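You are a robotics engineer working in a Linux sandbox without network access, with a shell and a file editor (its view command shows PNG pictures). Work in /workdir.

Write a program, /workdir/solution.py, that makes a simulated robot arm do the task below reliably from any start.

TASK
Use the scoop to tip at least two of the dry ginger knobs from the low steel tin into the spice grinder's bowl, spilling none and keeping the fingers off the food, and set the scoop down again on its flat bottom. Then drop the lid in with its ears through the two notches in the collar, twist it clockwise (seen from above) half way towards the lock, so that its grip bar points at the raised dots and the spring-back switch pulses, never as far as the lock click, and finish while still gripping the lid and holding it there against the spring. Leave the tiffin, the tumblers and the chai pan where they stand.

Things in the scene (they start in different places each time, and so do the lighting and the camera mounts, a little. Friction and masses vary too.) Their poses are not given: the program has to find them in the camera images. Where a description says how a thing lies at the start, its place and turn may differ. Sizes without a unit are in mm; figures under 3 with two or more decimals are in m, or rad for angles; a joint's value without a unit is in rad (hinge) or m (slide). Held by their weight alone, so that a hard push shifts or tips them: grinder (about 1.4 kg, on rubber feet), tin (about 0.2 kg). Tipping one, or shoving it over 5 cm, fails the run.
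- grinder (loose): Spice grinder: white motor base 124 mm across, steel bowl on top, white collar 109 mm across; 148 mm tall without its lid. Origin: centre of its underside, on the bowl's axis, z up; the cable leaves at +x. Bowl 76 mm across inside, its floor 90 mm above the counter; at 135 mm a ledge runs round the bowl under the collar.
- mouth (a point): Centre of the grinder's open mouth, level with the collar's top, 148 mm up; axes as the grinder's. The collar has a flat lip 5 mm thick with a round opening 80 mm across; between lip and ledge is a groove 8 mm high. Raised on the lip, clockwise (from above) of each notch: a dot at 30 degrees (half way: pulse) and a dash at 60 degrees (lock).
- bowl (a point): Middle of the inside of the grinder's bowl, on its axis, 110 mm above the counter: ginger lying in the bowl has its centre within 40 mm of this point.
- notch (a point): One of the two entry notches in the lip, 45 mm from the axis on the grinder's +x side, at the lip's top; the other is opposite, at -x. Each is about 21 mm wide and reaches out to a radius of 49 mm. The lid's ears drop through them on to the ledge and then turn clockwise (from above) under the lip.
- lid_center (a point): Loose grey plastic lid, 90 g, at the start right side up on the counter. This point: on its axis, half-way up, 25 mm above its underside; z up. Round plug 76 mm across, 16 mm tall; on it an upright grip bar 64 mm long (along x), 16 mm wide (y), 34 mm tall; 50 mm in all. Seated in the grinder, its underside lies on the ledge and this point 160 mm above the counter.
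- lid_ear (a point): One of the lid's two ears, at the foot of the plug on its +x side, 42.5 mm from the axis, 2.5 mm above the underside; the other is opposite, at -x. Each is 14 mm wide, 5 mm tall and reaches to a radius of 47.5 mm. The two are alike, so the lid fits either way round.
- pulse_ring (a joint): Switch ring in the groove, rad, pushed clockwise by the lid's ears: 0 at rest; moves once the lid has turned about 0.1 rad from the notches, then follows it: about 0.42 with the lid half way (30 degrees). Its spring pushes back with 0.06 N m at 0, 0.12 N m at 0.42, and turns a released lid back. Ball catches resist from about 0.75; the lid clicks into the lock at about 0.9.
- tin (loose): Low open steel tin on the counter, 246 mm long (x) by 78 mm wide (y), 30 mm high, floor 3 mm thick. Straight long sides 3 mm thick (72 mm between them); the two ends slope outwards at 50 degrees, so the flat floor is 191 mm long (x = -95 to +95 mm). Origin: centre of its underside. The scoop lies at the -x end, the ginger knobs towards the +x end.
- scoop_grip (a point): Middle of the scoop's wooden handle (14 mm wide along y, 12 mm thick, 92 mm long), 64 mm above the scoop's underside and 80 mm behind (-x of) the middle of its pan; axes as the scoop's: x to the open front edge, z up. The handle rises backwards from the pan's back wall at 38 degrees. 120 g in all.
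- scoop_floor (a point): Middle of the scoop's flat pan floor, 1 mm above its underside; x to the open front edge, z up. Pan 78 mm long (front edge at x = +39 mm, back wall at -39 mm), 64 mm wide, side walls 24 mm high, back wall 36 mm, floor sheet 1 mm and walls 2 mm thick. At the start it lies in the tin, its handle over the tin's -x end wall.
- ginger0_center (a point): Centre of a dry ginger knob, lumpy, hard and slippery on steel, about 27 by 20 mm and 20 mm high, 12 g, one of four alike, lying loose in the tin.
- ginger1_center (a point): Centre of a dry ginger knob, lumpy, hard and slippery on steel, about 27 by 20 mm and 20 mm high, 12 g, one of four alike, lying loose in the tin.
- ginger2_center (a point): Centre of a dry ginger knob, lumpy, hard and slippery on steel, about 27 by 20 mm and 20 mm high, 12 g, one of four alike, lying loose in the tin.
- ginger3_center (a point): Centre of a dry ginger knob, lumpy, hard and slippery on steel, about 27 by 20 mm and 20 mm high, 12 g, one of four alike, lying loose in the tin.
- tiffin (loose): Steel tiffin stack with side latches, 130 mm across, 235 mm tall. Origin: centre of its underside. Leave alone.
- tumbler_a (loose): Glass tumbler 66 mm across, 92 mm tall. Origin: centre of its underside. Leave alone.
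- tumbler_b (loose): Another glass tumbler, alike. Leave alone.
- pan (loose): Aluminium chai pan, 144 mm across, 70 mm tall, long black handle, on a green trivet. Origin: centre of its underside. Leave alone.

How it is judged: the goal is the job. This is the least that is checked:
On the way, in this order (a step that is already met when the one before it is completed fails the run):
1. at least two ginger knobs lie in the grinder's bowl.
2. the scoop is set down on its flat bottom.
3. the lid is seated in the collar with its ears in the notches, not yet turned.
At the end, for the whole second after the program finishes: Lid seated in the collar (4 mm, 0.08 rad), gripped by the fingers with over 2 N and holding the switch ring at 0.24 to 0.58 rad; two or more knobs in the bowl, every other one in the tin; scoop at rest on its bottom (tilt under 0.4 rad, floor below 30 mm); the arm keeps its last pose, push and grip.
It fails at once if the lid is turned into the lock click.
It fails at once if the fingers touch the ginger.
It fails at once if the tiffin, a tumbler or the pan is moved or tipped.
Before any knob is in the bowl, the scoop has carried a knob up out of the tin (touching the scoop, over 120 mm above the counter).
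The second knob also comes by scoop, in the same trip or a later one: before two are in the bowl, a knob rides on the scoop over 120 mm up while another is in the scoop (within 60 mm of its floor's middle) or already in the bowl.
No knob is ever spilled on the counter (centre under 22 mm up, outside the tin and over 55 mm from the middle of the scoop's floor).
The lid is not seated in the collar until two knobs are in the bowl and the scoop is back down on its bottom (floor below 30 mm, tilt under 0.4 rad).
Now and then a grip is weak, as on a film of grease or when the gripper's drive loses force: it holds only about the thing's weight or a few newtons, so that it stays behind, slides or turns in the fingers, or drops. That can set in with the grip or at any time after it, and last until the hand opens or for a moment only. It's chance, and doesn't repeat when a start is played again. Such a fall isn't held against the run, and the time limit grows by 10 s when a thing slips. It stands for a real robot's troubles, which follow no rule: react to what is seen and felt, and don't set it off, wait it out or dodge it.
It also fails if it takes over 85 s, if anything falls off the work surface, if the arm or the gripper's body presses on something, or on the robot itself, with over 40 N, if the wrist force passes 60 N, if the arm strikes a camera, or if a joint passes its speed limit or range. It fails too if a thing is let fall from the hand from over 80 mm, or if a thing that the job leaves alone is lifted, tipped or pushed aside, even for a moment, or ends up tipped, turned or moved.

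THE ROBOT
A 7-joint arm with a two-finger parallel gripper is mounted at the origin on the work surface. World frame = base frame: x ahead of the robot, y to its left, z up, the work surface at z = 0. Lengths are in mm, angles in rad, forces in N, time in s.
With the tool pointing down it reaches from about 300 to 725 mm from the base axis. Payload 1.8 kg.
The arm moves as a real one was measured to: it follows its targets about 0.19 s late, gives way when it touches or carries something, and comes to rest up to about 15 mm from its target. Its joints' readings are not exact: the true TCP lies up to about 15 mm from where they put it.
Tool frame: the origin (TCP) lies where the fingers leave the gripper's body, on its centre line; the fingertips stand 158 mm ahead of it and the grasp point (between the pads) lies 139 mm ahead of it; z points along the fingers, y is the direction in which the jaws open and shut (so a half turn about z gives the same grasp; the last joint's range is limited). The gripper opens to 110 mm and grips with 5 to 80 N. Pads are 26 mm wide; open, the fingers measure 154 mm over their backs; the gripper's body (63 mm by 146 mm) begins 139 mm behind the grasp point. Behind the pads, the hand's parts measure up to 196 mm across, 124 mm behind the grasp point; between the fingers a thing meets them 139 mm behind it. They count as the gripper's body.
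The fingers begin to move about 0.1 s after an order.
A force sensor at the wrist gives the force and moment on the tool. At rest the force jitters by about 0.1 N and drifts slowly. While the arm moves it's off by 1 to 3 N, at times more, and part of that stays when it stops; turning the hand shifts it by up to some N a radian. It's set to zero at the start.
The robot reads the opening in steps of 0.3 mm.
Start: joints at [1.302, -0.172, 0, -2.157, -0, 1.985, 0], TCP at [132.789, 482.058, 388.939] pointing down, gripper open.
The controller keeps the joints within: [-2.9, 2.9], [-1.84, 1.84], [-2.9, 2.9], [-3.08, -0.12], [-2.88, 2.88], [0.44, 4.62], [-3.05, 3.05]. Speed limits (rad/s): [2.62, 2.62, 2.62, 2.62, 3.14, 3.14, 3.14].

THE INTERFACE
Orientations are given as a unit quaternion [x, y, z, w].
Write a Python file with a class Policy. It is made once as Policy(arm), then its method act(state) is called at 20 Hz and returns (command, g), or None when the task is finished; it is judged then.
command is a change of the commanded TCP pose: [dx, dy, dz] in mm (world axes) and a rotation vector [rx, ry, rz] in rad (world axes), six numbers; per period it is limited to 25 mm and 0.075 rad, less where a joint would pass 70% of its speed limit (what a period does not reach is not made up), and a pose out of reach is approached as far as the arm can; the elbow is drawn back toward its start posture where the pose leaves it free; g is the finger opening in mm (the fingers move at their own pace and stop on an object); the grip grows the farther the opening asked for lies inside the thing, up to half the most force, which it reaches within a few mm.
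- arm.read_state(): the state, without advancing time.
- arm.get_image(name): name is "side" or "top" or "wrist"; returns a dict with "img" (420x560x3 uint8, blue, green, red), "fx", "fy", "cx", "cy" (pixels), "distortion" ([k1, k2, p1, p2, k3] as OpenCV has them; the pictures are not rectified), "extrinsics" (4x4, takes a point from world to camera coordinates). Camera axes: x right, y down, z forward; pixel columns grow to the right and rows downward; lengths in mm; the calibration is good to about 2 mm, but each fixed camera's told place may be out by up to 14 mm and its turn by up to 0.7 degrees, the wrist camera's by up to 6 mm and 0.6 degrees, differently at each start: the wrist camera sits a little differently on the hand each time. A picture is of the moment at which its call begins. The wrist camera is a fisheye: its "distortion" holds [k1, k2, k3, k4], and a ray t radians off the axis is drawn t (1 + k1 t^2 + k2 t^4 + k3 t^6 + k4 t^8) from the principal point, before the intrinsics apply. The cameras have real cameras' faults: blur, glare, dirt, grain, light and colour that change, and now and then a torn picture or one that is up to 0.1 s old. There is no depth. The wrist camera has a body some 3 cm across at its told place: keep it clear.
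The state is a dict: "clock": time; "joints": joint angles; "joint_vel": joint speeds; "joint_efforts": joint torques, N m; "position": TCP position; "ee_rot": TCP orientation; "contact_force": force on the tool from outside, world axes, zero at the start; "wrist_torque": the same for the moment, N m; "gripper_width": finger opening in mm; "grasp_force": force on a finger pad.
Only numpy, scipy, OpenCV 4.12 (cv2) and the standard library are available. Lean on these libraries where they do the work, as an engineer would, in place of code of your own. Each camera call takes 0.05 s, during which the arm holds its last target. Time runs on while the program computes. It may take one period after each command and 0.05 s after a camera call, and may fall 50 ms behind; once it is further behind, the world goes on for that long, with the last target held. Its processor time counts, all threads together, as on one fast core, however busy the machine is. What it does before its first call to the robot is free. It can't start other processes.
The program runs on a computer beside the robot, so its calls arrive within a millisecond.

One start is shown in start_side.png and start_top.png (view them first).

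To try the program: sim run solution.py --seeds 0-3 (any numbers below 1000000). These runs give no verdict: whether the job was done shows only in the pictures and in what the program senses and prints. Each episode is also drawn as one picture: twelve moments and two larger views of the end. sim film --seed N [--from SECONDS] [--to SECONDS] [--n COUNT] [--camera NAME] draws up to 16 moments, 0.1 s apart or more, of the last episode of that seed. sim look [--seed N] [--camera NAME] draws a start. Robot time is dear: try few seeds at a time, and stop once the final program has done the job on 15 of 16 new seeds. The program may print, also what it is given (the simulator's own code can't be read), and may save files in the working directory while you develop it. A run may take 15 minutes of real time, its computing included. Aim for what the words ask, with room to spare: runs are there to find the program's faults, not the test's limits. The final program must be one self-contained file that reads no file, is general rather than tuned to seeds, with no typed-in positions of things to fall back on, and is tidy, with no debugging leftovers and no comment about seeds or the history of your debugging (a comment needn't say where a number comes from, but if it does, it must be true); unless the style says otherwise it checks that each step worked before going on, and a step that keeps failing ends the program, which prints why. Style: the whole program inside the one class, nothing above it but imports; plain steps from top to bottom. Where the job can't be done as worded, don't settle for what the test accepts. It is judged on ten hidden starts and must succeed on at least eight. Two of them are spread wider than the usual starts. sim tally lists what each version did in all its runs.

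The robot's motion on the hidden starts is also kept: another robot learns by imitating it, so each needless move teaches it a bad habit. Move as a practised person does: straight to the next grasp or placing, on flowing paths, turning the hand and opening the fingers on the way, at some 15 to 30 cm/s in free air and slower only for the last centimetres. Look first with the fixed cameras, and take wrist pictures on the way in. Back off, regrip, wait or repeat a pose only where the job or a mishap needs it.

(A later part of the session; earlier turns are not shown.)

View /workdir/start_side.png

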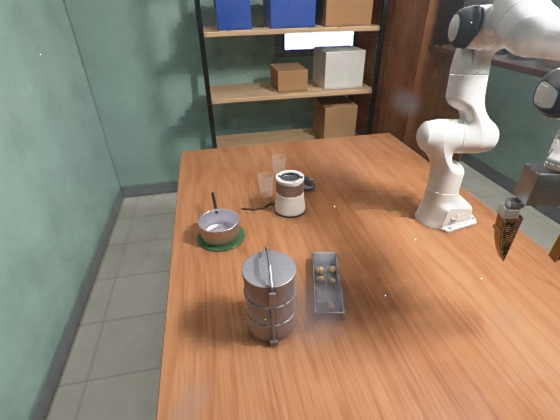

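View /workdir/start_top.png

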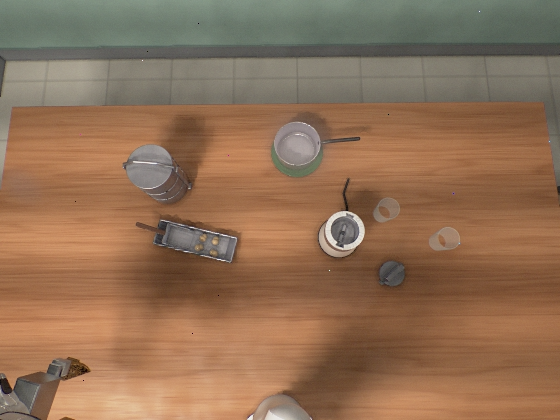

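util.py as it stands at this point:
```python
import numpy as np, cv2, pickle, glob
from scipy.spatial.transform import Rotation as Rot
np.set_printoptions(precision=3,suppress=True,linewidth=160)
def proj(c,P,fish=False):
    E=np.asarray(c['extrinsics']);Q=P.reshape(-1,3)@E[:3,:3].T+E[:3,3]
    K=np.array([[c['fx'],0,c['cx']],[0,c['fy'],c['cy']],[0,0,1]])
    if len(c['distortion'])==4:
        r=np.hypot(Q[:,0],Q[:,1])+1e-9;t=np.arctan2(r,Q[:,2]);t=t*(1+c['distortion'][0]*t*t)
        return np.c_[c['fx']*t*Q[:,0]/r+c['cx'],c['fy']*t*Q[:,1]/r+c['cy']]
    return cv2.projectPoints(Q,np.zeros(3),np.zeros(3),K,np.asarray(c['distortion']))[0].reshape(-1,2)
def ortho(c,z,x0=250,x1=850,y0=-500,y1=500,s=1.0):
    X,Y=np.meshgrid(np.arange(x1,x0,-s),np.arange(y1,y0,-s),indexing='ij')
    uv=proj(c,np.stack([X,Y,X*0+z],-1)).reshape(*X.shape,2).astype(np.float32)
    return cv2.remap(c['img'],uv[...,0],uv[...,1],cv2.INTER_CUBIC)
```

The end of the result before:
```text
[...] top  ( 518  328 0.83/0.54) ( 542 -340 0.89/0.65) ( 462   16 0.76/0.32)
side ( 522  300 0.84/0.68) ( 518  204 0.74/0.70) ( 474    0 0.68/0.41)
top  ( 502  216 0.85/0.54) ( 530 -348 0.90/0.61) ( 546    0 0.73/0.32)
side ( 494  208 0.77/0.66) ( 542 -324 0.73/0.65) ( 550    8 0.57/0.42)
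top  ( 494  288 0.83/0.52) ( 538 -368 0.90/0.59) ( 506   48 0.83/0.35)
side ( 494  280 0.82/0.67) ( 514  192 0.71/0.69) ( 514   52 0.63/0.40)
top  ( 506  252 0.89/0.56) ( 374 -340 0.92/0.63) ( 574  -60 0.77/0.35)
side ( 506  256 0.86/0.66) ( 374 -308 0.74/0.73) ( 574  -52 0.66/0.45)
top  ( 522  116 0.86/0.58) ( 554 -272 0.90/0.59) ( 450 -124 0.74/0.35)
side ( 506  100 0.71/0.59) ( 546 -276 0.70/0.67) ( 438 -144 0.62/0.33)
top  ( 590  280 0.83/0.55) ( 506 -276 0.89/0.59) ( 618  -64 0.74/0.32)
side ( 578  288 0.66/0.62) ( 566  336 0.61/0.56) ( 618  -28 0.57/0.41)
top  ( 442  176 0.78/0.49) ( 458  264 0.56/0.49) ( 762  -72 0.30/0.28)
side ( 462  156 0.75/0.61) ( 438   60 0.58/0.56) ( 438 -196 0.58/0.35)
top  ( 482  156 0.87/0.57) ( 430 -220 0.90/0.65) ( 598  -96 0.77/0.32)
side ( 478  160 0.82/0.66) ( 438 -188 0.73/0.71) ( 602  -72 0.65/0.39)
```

```bash
cd /workdir; python3 -c "
from util import *
L,I=pickle.load(open('d/ex1.pkl','rb'))
def z(i,x,y,w=160,h=240): return cv2.resize(I[i][1]['img'][y:y+h,x:x+w],None,fx=3,fy=3,interpolation=cv2.INTER_CUBIC)
A=np.hstack([z(1,220,20),z(3,200,0),z(5,230,90),z(7,230,90)])
def c(a):
    a=cv2.GaussianBlur(a.astype(np.float32),(0,0),2);return cv2.cvtColor(np.clip(200+400*(a[...,0]-a[...,2])/(a[...,0]+a[...,2]+20),0,255).astype(np.uint8),cv2.COLOR_GRAY2BGR)
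cv2.imwrite('m.png',np.vstack([A,c(A)]))
F=sorted(glob.glob('d/g*.pkl'))
O=[pickle.load(open(f,'rb'))['wrist'][0]['img'] for f in F]
cv2.imwrite('m2.png',np.vstack([np.hstack(O[i:i+3]) for i in range(0,12,3)]))
"
```

View /workdir/m.png

View /workdir/m2.png

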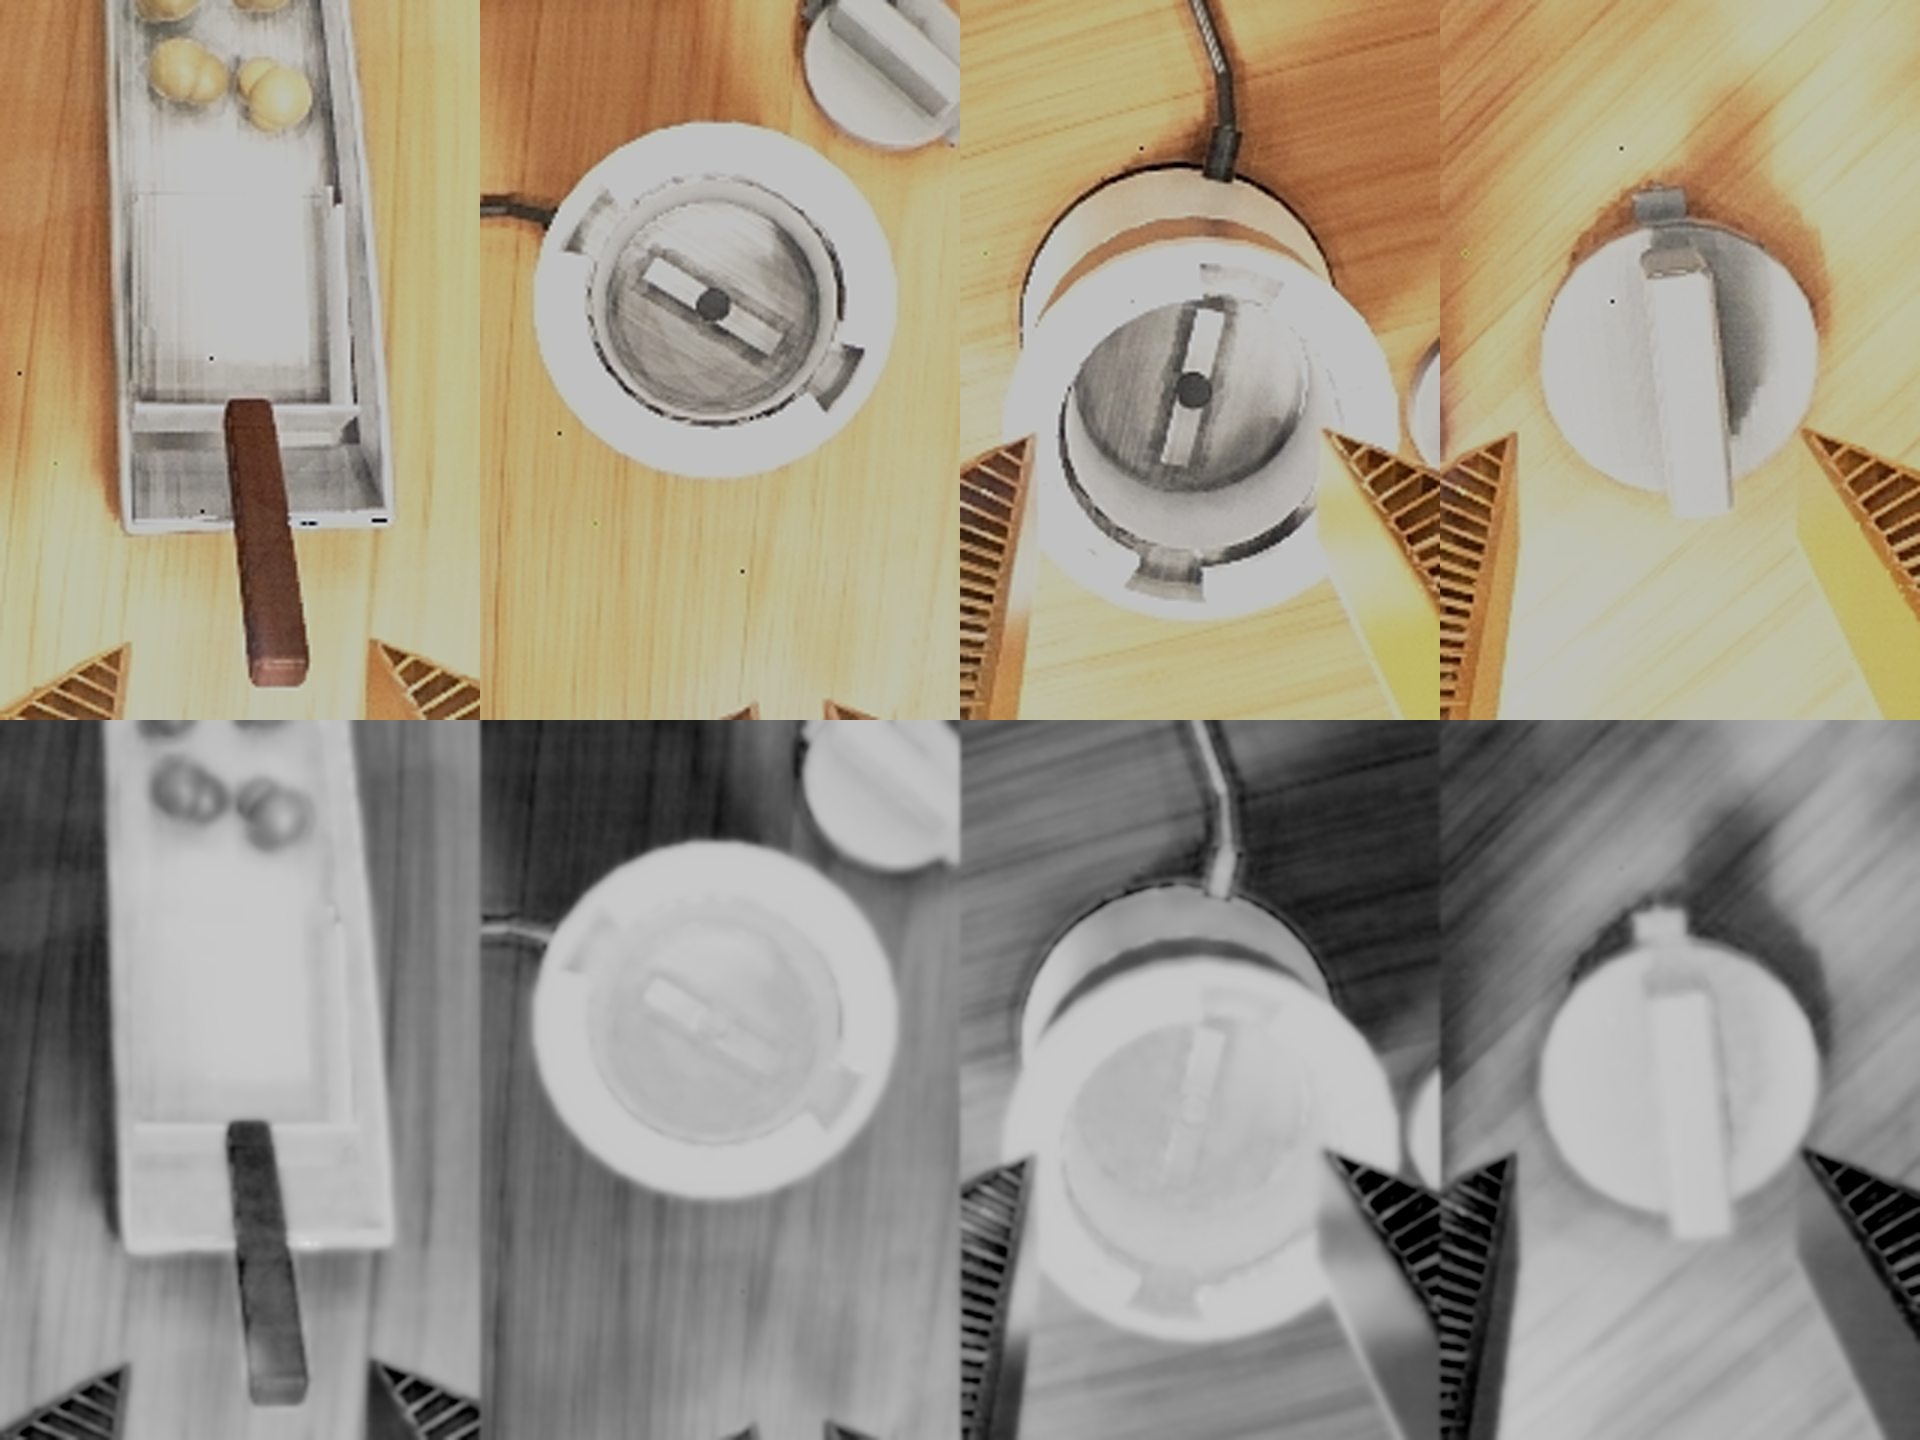

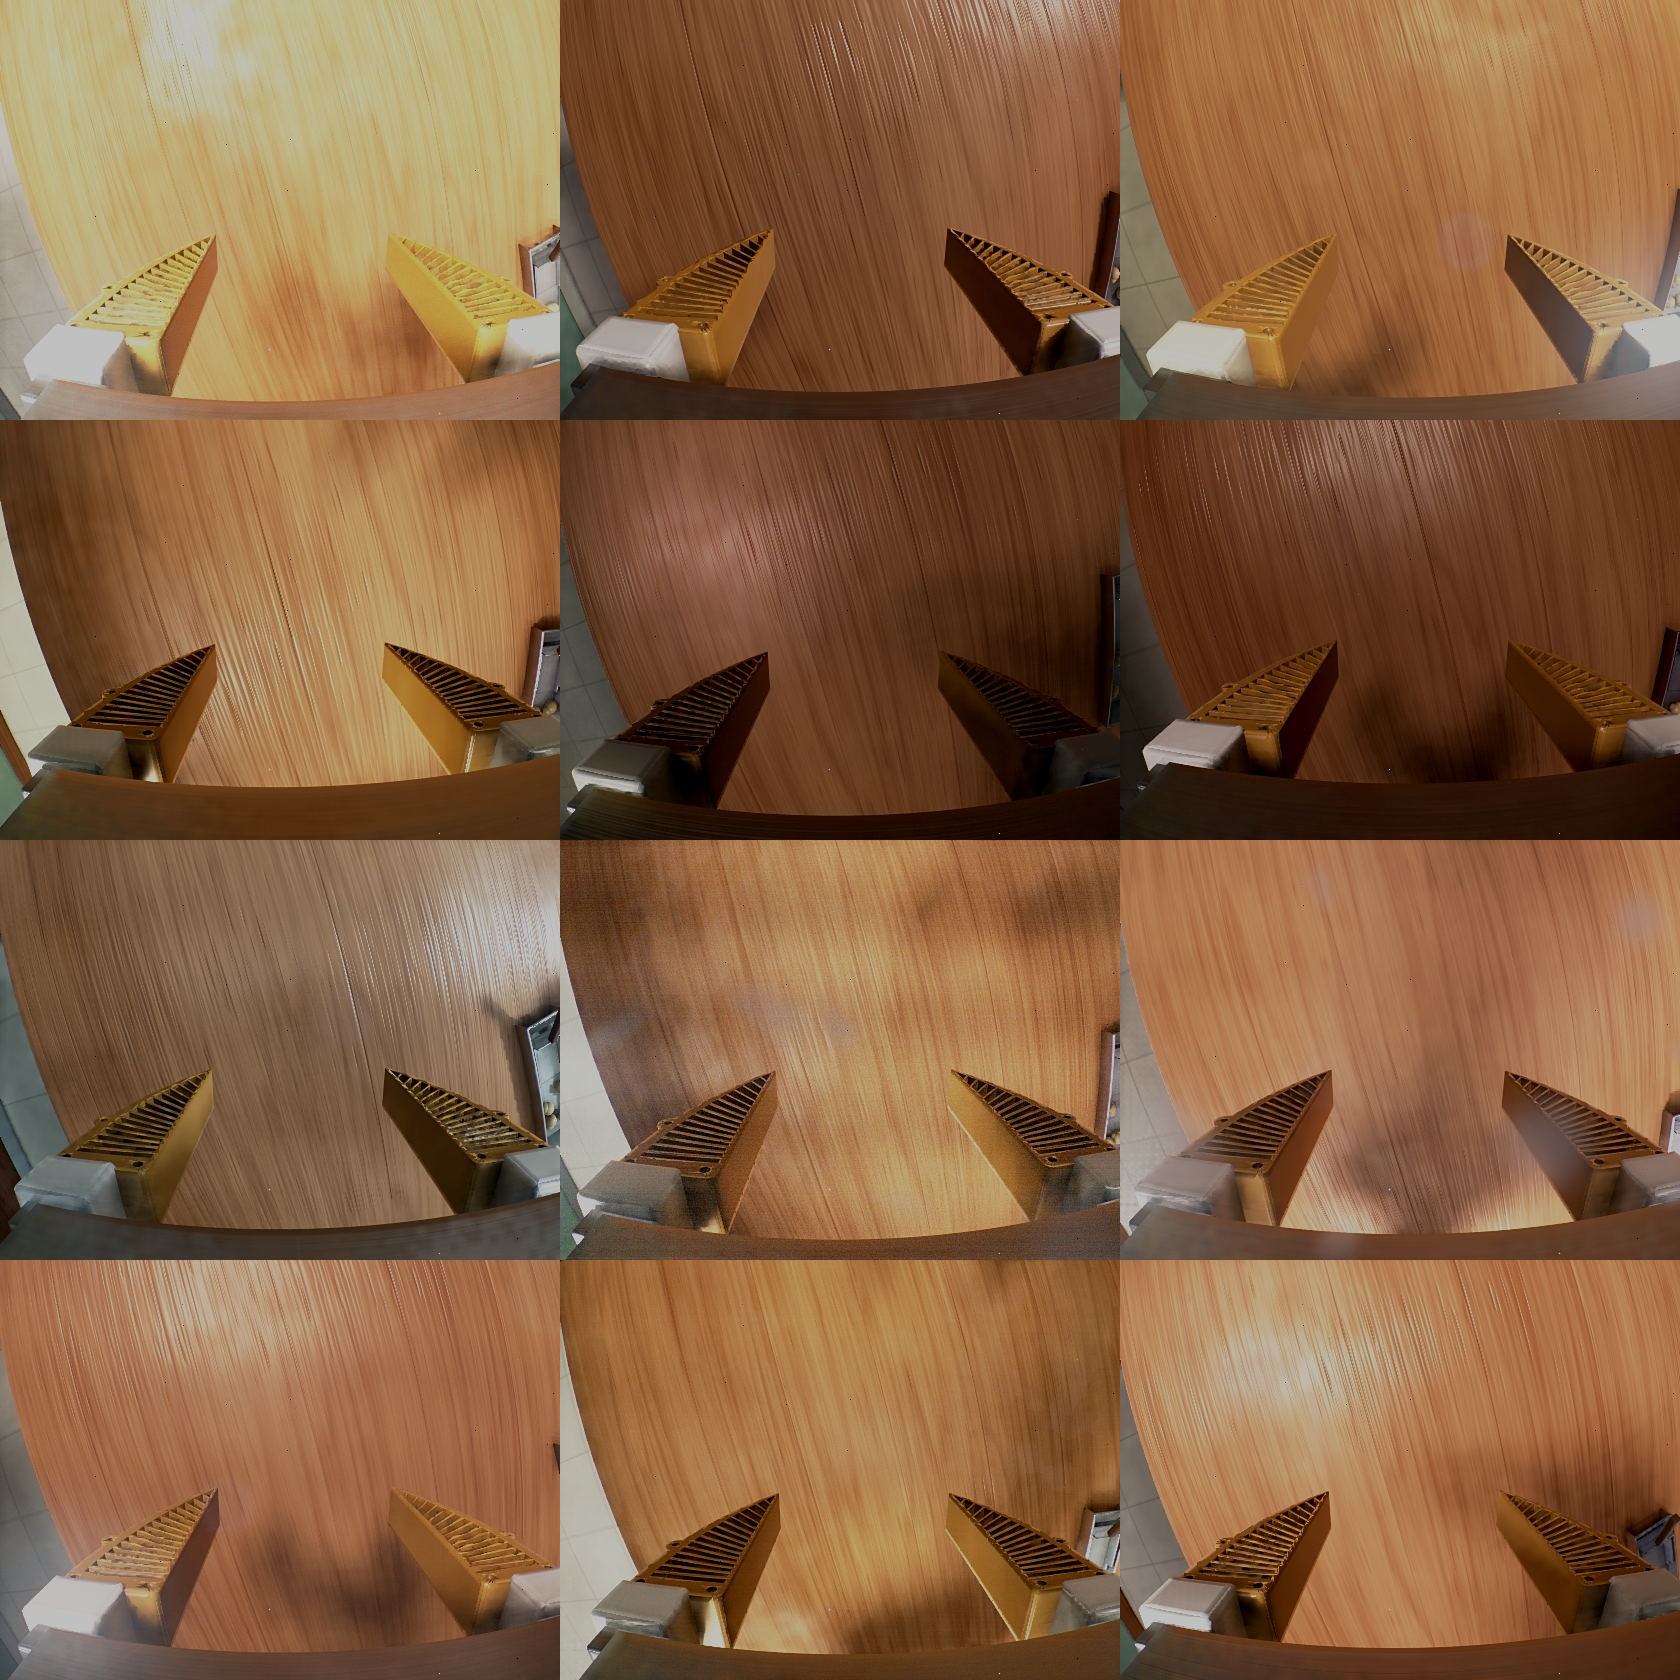

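```bash
cd /workdir; cat > vis.py <<'E'
    # ------------------------------------------------------------------ geometry
    # A pose is [x, y, z, yaw, pitch, roll]; positive pitch dips the nose (+x end).

    @staticmethod
    def frame(pose):
        T = np.eye(4)
        T[:3, :3] = Rotation.from_euler("ZYX", pose[3:]).as_matrix()
        T[:3, 3] = pose[:3]
        return T

    @staticmethod
    def pose_of(T):
        return np.r_[T[:3, 3], Rotation.from_matrix(T[:3, :3]).as_euler("ZYX")]

    @staticmethod
    def place(T, points):
        return np.asarray(points) @ T[:3, :3].T + T[:3, 3]

    @staticmethod
    def wrap(angle, period=2 * np.pi):
        return (angle + period / 2) % period - period / 2

    # -------------------------------------------------------------------- shapes

    def prism(self, outline, low, high, look, at=(0, 0, 0, 0, 0, 0), step=5.0):
        """Edge samples of an upright prism over an anticlockwise outline.

        A sample is a point, its tangent and the normals of the two faces that meet there.
        With low None only the top outline is sampled.
        """
        outline = np.array(outline, float)
        rows = []
        for a, b in zip(outline, np.roll(outline, -1, axis=0)):
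            length = np.linalg.norm(b - a)
            tx, ty = (b - a) / length
            n = max(1, round(length / step))
            for x, y in a + np.outer((np.arange(n) + 0.5) / n, b - a):
                rows.append([[x, y, high], [tx, ty, 0], [0, 0, 1], [ty, -tx, 0]])
                if low is not None:
                    rows.append([[x, y, low], [tx, ty, 0], [0, 0, -1], [ty, -tx, 0]])
        T = self.frame(np.array(at, float))
        rows = np.array(rows) @ T[:3, :3].T
        rows[:, 0] += T[:3, 3]
        return {"edges": rows, "look": look, "solid": low is not None}

    def make_shapes(self):
        """Each thing as a list of parts, those that hide others first."""
        def box(x0, x1, y0, y1):
            return [(x0, y0), (x1, y0), (x1, y1), (x0, y1)]

        def arc(radius, start=0.0, stop=2 * np.pi, n=48, closed=False):
            a = np.linspace(start, stop, n, endpoint=closed)
            return np.c_[np.cos(a), np.sin(a)] * radius

        # How an outline shows, going outwards: weights of the rise in redness, the rise in
        # brightness, any change in redness and any change in brightness.
        grey, dark, hole = (1, 0, 0, 0.2), (0, 0.8, 0.5, 0.2), (0, 1, 0, 0)
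        half = np.arcsin(10.5 / 46)
        side = np.r_[arc(49, -half, half, 4, True), arc(40, half, np.pi - half, 20, True)]
        return {
            "tin": [self.prism(box(-123, 123, -39, 39), None, 30, grey, step=6)],
            "scoop": [self.prism(box(-46, 46, -7, 7), -6, 6, dark, (-80, 0, 64, 0, np.radians(38), 0), 3.5),
                      self.prism(box(-39, 39, -32, 32), None, 24, grey)],
            "lid": [self.prism(box(-32, 32, -8, 8), 16, 50, grey, step=4),
                    self.prism(arc(38), 0, 16, grey),
                    self.prism(box(36, 47.5, -7, 7), 0, 5, grey, step=3),
                    self.prism(box(-47.5, -36, -7, 7), 0, 5, grey, step=3)],
            "grinder": [self.prism(np.r_[side, -side], None, 148, hole, step=2.5),
                        self.prism(arc(54.5, n=64), 130, 148, grey)],
        }

    # -------------------------------------------------------------------- vision

    def prepare(self, pic, width=None):
        """Add redness and brightness maps to a picture, and mask the hand in a wrist picture."""
        blue, green, red = cv2.split(cv2.GaussianBlur(pic["img"].astype(np.float32), (5, 5), 0.8))
        pic["maps"] = cv2.merge([(red - blue) / (red + blue + 20), 0.5 * cv2.log(red + green + blue + 30)])
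        pic["extrinsics"] = np.array(pic["extrinsics"], float)
        pic["hidden"] = np.zeros(red.shape, np.uint8)
        if width is not None:
            pic["hand"] = np.linalg.inv(pic["extrinsics"]) @ self.mount
            for side in (-1, 1):
                finger = [(x, side * (width / 2 + y), z) for x in (-16, 14)
                          for y, z in ((-4, -21), (6, -21), (28, 25), (45, 80), (-4, 80))]
                self.cover(pic, pic["hidden"], self.place(pic["hand"], finger))
            pic["hidden"][320:] = 1
        return pic

    def project(self, pic, points):
        q = self.place(pic["extrinsics"], points)
        r = np.hypot(q[..., 0], q[..., 1]) + 1e-9
        k = pic["distortion"]
        if len(k) == 4:
            t = np.arctan2(r, q[..., 2])
            scale = t * np.polyval([k[3], k[2], k[1], k[0], 1], t * t) / r
        else:
            scale = np.polyval([k[4], k[1], k[0], 1], (r / q[..., 2]) ** 2) / q[..., 2]
        return q[..., :2] * scale[..., None] * (pic["fx"], pic["fy"]) + (pic["cx"], pic["cy"])

    def cover(self, pic, mask, points, margin=0):
        hull = cv2.convexHull(np.round(self.project(pic, points)).astype(np.int32))
        cv2.fillConvexPoly(mask, hull, 1)
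        if margin:
            cv2.polylines(mask, [hull], True, 1, 2 * margin)

    @staticmethod
    def sample(image, uv):
        uv = uv.astype(np.float32)
        return cv2.remap(image, uv[..., 0], uv[..., 1], cv2.INTER_LINEAR, borderMode=cv2.BORDER_REPLICATE)

    def visible_edges(self, pic, name, pose):
        """The edge samples in view: own-frame points, pixels, outward pixel normals and looks."""
        T = self.frame(pose)
        eye = np.linalg.inv(pic["extrinsics"] @ T)[:3, 3]
        mask = pic["hidden"].copy()
        mask[:3] = mask[-3:] = mask[:, :3] = mask[:, -3:] = 1
        out = []
        for part in self.shapes[name]:
            point, tangent, cap, wall = part["edges"].transpose(1, 0, 2)
            cap_seen, wall_seen = (((eye - point) * n).sum(1) > 0 for n in (cap, wall))
            uv, along, outward = self.project(pic, self.place(T, [point, point + tangent, point + wall]))
            normal = (along - uv)[:, ::-1] * (1, -1)
            normal /= np.linalg.norm(normal, axis=1, keepdims=True) + 1e-9
            normal *= np.where(((outward - uv) * normal).sum(1) < 0, -1, 1)[:, None]
            look = np.tile(np.array(part["look"], float), (len(uv), 1))
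            if part["solid"]:
                look[cap_seen & wall_seen] = (0, 0, 0.2, 0.8)
            seen = (cap_seen | wall_seen) & (self.sample(mask, uv[None])[0] == 0)
            out.append(np.c_[point, uv, normal, look][seen])
            if part["solid"]:
                self.cover(pic, mask, self.place(T, point), 1)
        return np.split(np.vstack(out), [3, 5, 7], axis=1)

    def edge_strength(self, pic, uv, normal, look):
        """How much like its edge each pixel looks; uv is samples x tries x 2."""
        step = self.sample(pic["maps"], uv + normal[:, None]) - self.sample(pic["maps"], uv - normal[:, None])
        return np.maximum(step @ look[:, :2, None], 0)[..., 0] + (abs(step) @ look[:, 2:, None])[..., 0]

    def search(self, pic, name, pose, reach, turns=(0.0,)):
        """The pose whose edges show best among shifts over the counter and turns."""
        grid = np.arange(-(reach // 2), reach // 2 + 1) * 2.0
        shifts = np.stack(np.meshgrid(grid, grid), -1).reshape(-1, 2)
        best = (-1.0, pose)
        for turn in turns:
            trial = pose + (0, 0, 0, turn, 0, 0)
            point, uv, normal, look = self.visible_edges(pic, name, trial)
            if len(uv) < 15:
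                continue
            world = self.place(self.frame(trial), point)
            per_mm = np.stack([self.project(pic, world + d) - uv for d in np.eye(3)[:2]], 1)
            strength = self.edge_strength(pic, uv[:, None] + shifts @ per_mm, 1.5 * normal, look)
            score = (strength / (strength + 0.08)).mean(0)
            if score.max() > best[0]:
                best = (score.max(), trial + np.r_[shifts[score.argmax()], 0, 0, 0, 0])
        return best[1]

    def fit(self, pic, name, prior, spread, start=None):
        """Pull a shape on to the picture's edges. Returns its pose and the share of edges found."""
        pose = np.array(prior if start is None else start, float)
        spread = np.array(spread, float) + 1e-6
        offsets = np.arange(-9, 9.1, 0.5)
        for windows in ((5, 4, 3), (3, 2, 2), (1.5, 1.5, 1.5)):
            point, uv, normal, look = self.visible_edges(pic, name, pose)
            if len(uv) < 15:
                return pose, 0.0
            strength = self.edge_strength(pic, uv[:, None] + offsets[:, None] * normal[:, None], normal, look)
            peaks = strength * (strength >= ndimage.maximum_filter1d(strength, 3, axis=1))
            peaks[:, [0, -1]] = 0
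            nudges = np.array([0.1, 0.1, 0.1, 0.001, 0.001, 0.001])
            J = np.stack([((self.project(pic, self.place(self.frame(pose + d), point)) - uv) * normal).sum(1)
                          for d in np.diag(nudges)], 1) / nudges * spread
            rows, change = np.arange(len(uv)), np.zeros(6)
            for window in windows:
                expected = J @ change
                k = (peaks * np.exp(-0.5 * ((offsets - expected[:, None]) / window) ** 2)).argmax(1)
                k = k.clip(1, len(offsets) - 2)
                before, top, after = (strength[rows, k + i] for i in (-1, 0, 1))
                found = offsets[k] + np.clip(0.25 * (after - before) / (2 * top - before - after + 1e-6), -0.5, 0.5)
                weight = top ** 2 / (top ** 2 + 0.04 ** 2) / (1 + (2 * (found - expected) / window) ** 2) ** 2
                change = np.linalg.solve(J.T * weight @ J + np.eye(6),
                                         J.T @ (weight * found) + (prior - pose) / spread)
            pose = pose + change * spread
        return pose, np.mean((abs(found - J @ change) < 1.2) & (top > 0.025))
E
cat > tv.py <<'E'
from util import *
import time
exec("import numpy as np,cv2\nfrom scipy import ndimage\nfrom scipy.spatial.transform import Rotation\nclass V:\n"+open('vis.py').read())
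v=V();v.shapes=v.make_shapes()
def hand(st):
    T=np.eye(4);T[:3,:3]=Rot.from_quat(st['ee_rot']).as_matrix();T[:3,3]=st['position']+T[:3,2]*139
    return T@np.diag([1,-1,-1,1.])
def draw(v,pic,items,Z=4,W=130,H=200):
    im=cv2.resize(pic['img'],None,fx=Z,fy=Z,interpolation=cv2.INTER_CUBIC);U=[]
    for n,p in items:
        _,uv,nn,lk=v.visible_edges(pic,n,p);U.append(uv)
        for u,l in zip(uv,lk): cv2.circle(im,tuple(np.round((u+.5)*Z-.5).astype(int)),1,(255,0,0) if l[0] else (0,255,0) if l[1] else (0,0,255),-1)
    U=np.vstack(U)
    c=(U.min(0)+U.max(0))/2 if len(U) else np.array([280,210])
    x=int(np.clip(c[0]-W/2,0,560-W));y=int(np.clip(c[1]-H/2,0,420-H))
    return im[y*Z:(y+H)*Z,x*Z:(x+W)*Z]
if __name__=='__main__':
    L,I=pickle.load(open('d/ex1.pkl','rb'))
    D=pickle.load(open(sorted(glob.glob('d/g*.pkl'))[0],'rb'))
    v.mount=D['wrist'][0]['extrinsics']@hand(D['st'])
    O=[]
    for i,n,p in [(0,'tin',[506,192,0,-1.47]),(1,'tin',[506,192,0,-1.47]),(3,'grinder',[582,-152,0,-.3]),(4,'grinder',[582,-152,0,-.3]),(5,'grinder',[582,-152,0,-.3]),(4,'lid',[514,-268,0,0]),(6,'lid',[514,-268,0,0]),(7,'lid',[514,-268,0,0])]:
        t=time.process_time()
        pic=v.prepare(I[i][1],I[i][0]['gripper_width']);p=np.r_[p,0,0]
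        s=v.search(pic,n,p,30)
        s=v.search(pic,n,s,6,np.radians(np.arange(-90,90,5)) if n!='tin' else np.radians([-4,-2,0,2,4]))
        t1=time.process_time()
        q,sc=v.fit(pic,n,s,[10,10,10,.1,.01,.01]);print(n,s,q,sc,t1-t,time.process_time()-t1)
        it=[(n,q)]
        if n=='tin':
            s=v.pose_of(v.frame(q)@v.frame(np.array([-54,0,3,0,0,0])))
            s=v.search(pic,'scoop',s,10)
            r,sc=v.fit(pic,'scoop',s,[10,10,1,.1,.0,.0]);print('  scoop',v.pose_of(np.linalg.inv(v.frame(q))@v.frame(r)),sc);it.append(('scoop',r))
        O.append(draw(v,pic,it,3,160,250))
    cv2.imwrite('m.png',np.vstack([np.hstack(O[:4]),np.hstack(O[4:])]))
E
python3 tv.py
```

View /workdir/m.png

```text
tin [506.    196.      0.     -1.435   0.      0.   ] [506.535 196.274   8.734  -1.435  -0.      0.   ] 0.9777777777777777 0.052777318000000184 0.008698562999999826
  scoop [-48.196   2.25    3.02   -0.     -0.     -0.   ] 0.5862068965517241
tin [504.    196.      0.     -1.435   0.      0.   ] [504.64  196.345   6.382  -1.433  -0.      0.   ] 0.948051948051948 0.046097355999999756 0.017984167000000273
  scoop [-48.223   2.175   2.758  -0.011  -0.     -0.   ] 0.5277777777777778
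grinder [ 584.    -158.       0.      -0.475    0.       0.   ] [ 583.827 -158.497    6.712   -0.491   -0.      -0.001] 0.5977011494252874 0.20977374799999993 0.021870191999999733
grinder [ 582.    -158.       0.      -0.475    0.       0.   ] [ 581.556 -157.465    2.008   -0.495    0.001    0.   ] 0.5294117647058824 0.10797532899999984 0.01130854800000014
grinder [ 578.    -160.       0.      -0.475    0.       0.   ] [ 577.337 -160.94     2.293   -0.505    0.001   -0.001] 0.5443037974683544 0.13468689300000003 0.01447497199999992
lid [ 514.    -280.       0.      -0.611    0.       0.   ] [ 514.851 -279.923    2.033   -0.653    0.      -0.004] 0.6688741721854304 0.1595743970000001 0.014575069000000163
lid [ 510.    -280.       0.      -0.611    0.       0.   ] [ 510.301 -280.503    1.047   -0.643    0.      -0.005] 0.6736111111111112 0.14606308700000037 0.01599423699999969
lid [ 508.    -278.       0.      -0.611    0.       0.   ] [ 508.978 -278.151   -0.163   -0.647    0.002   -0.004] 0.562962962962963 0.1605467199999997 0.018348700000000218
```

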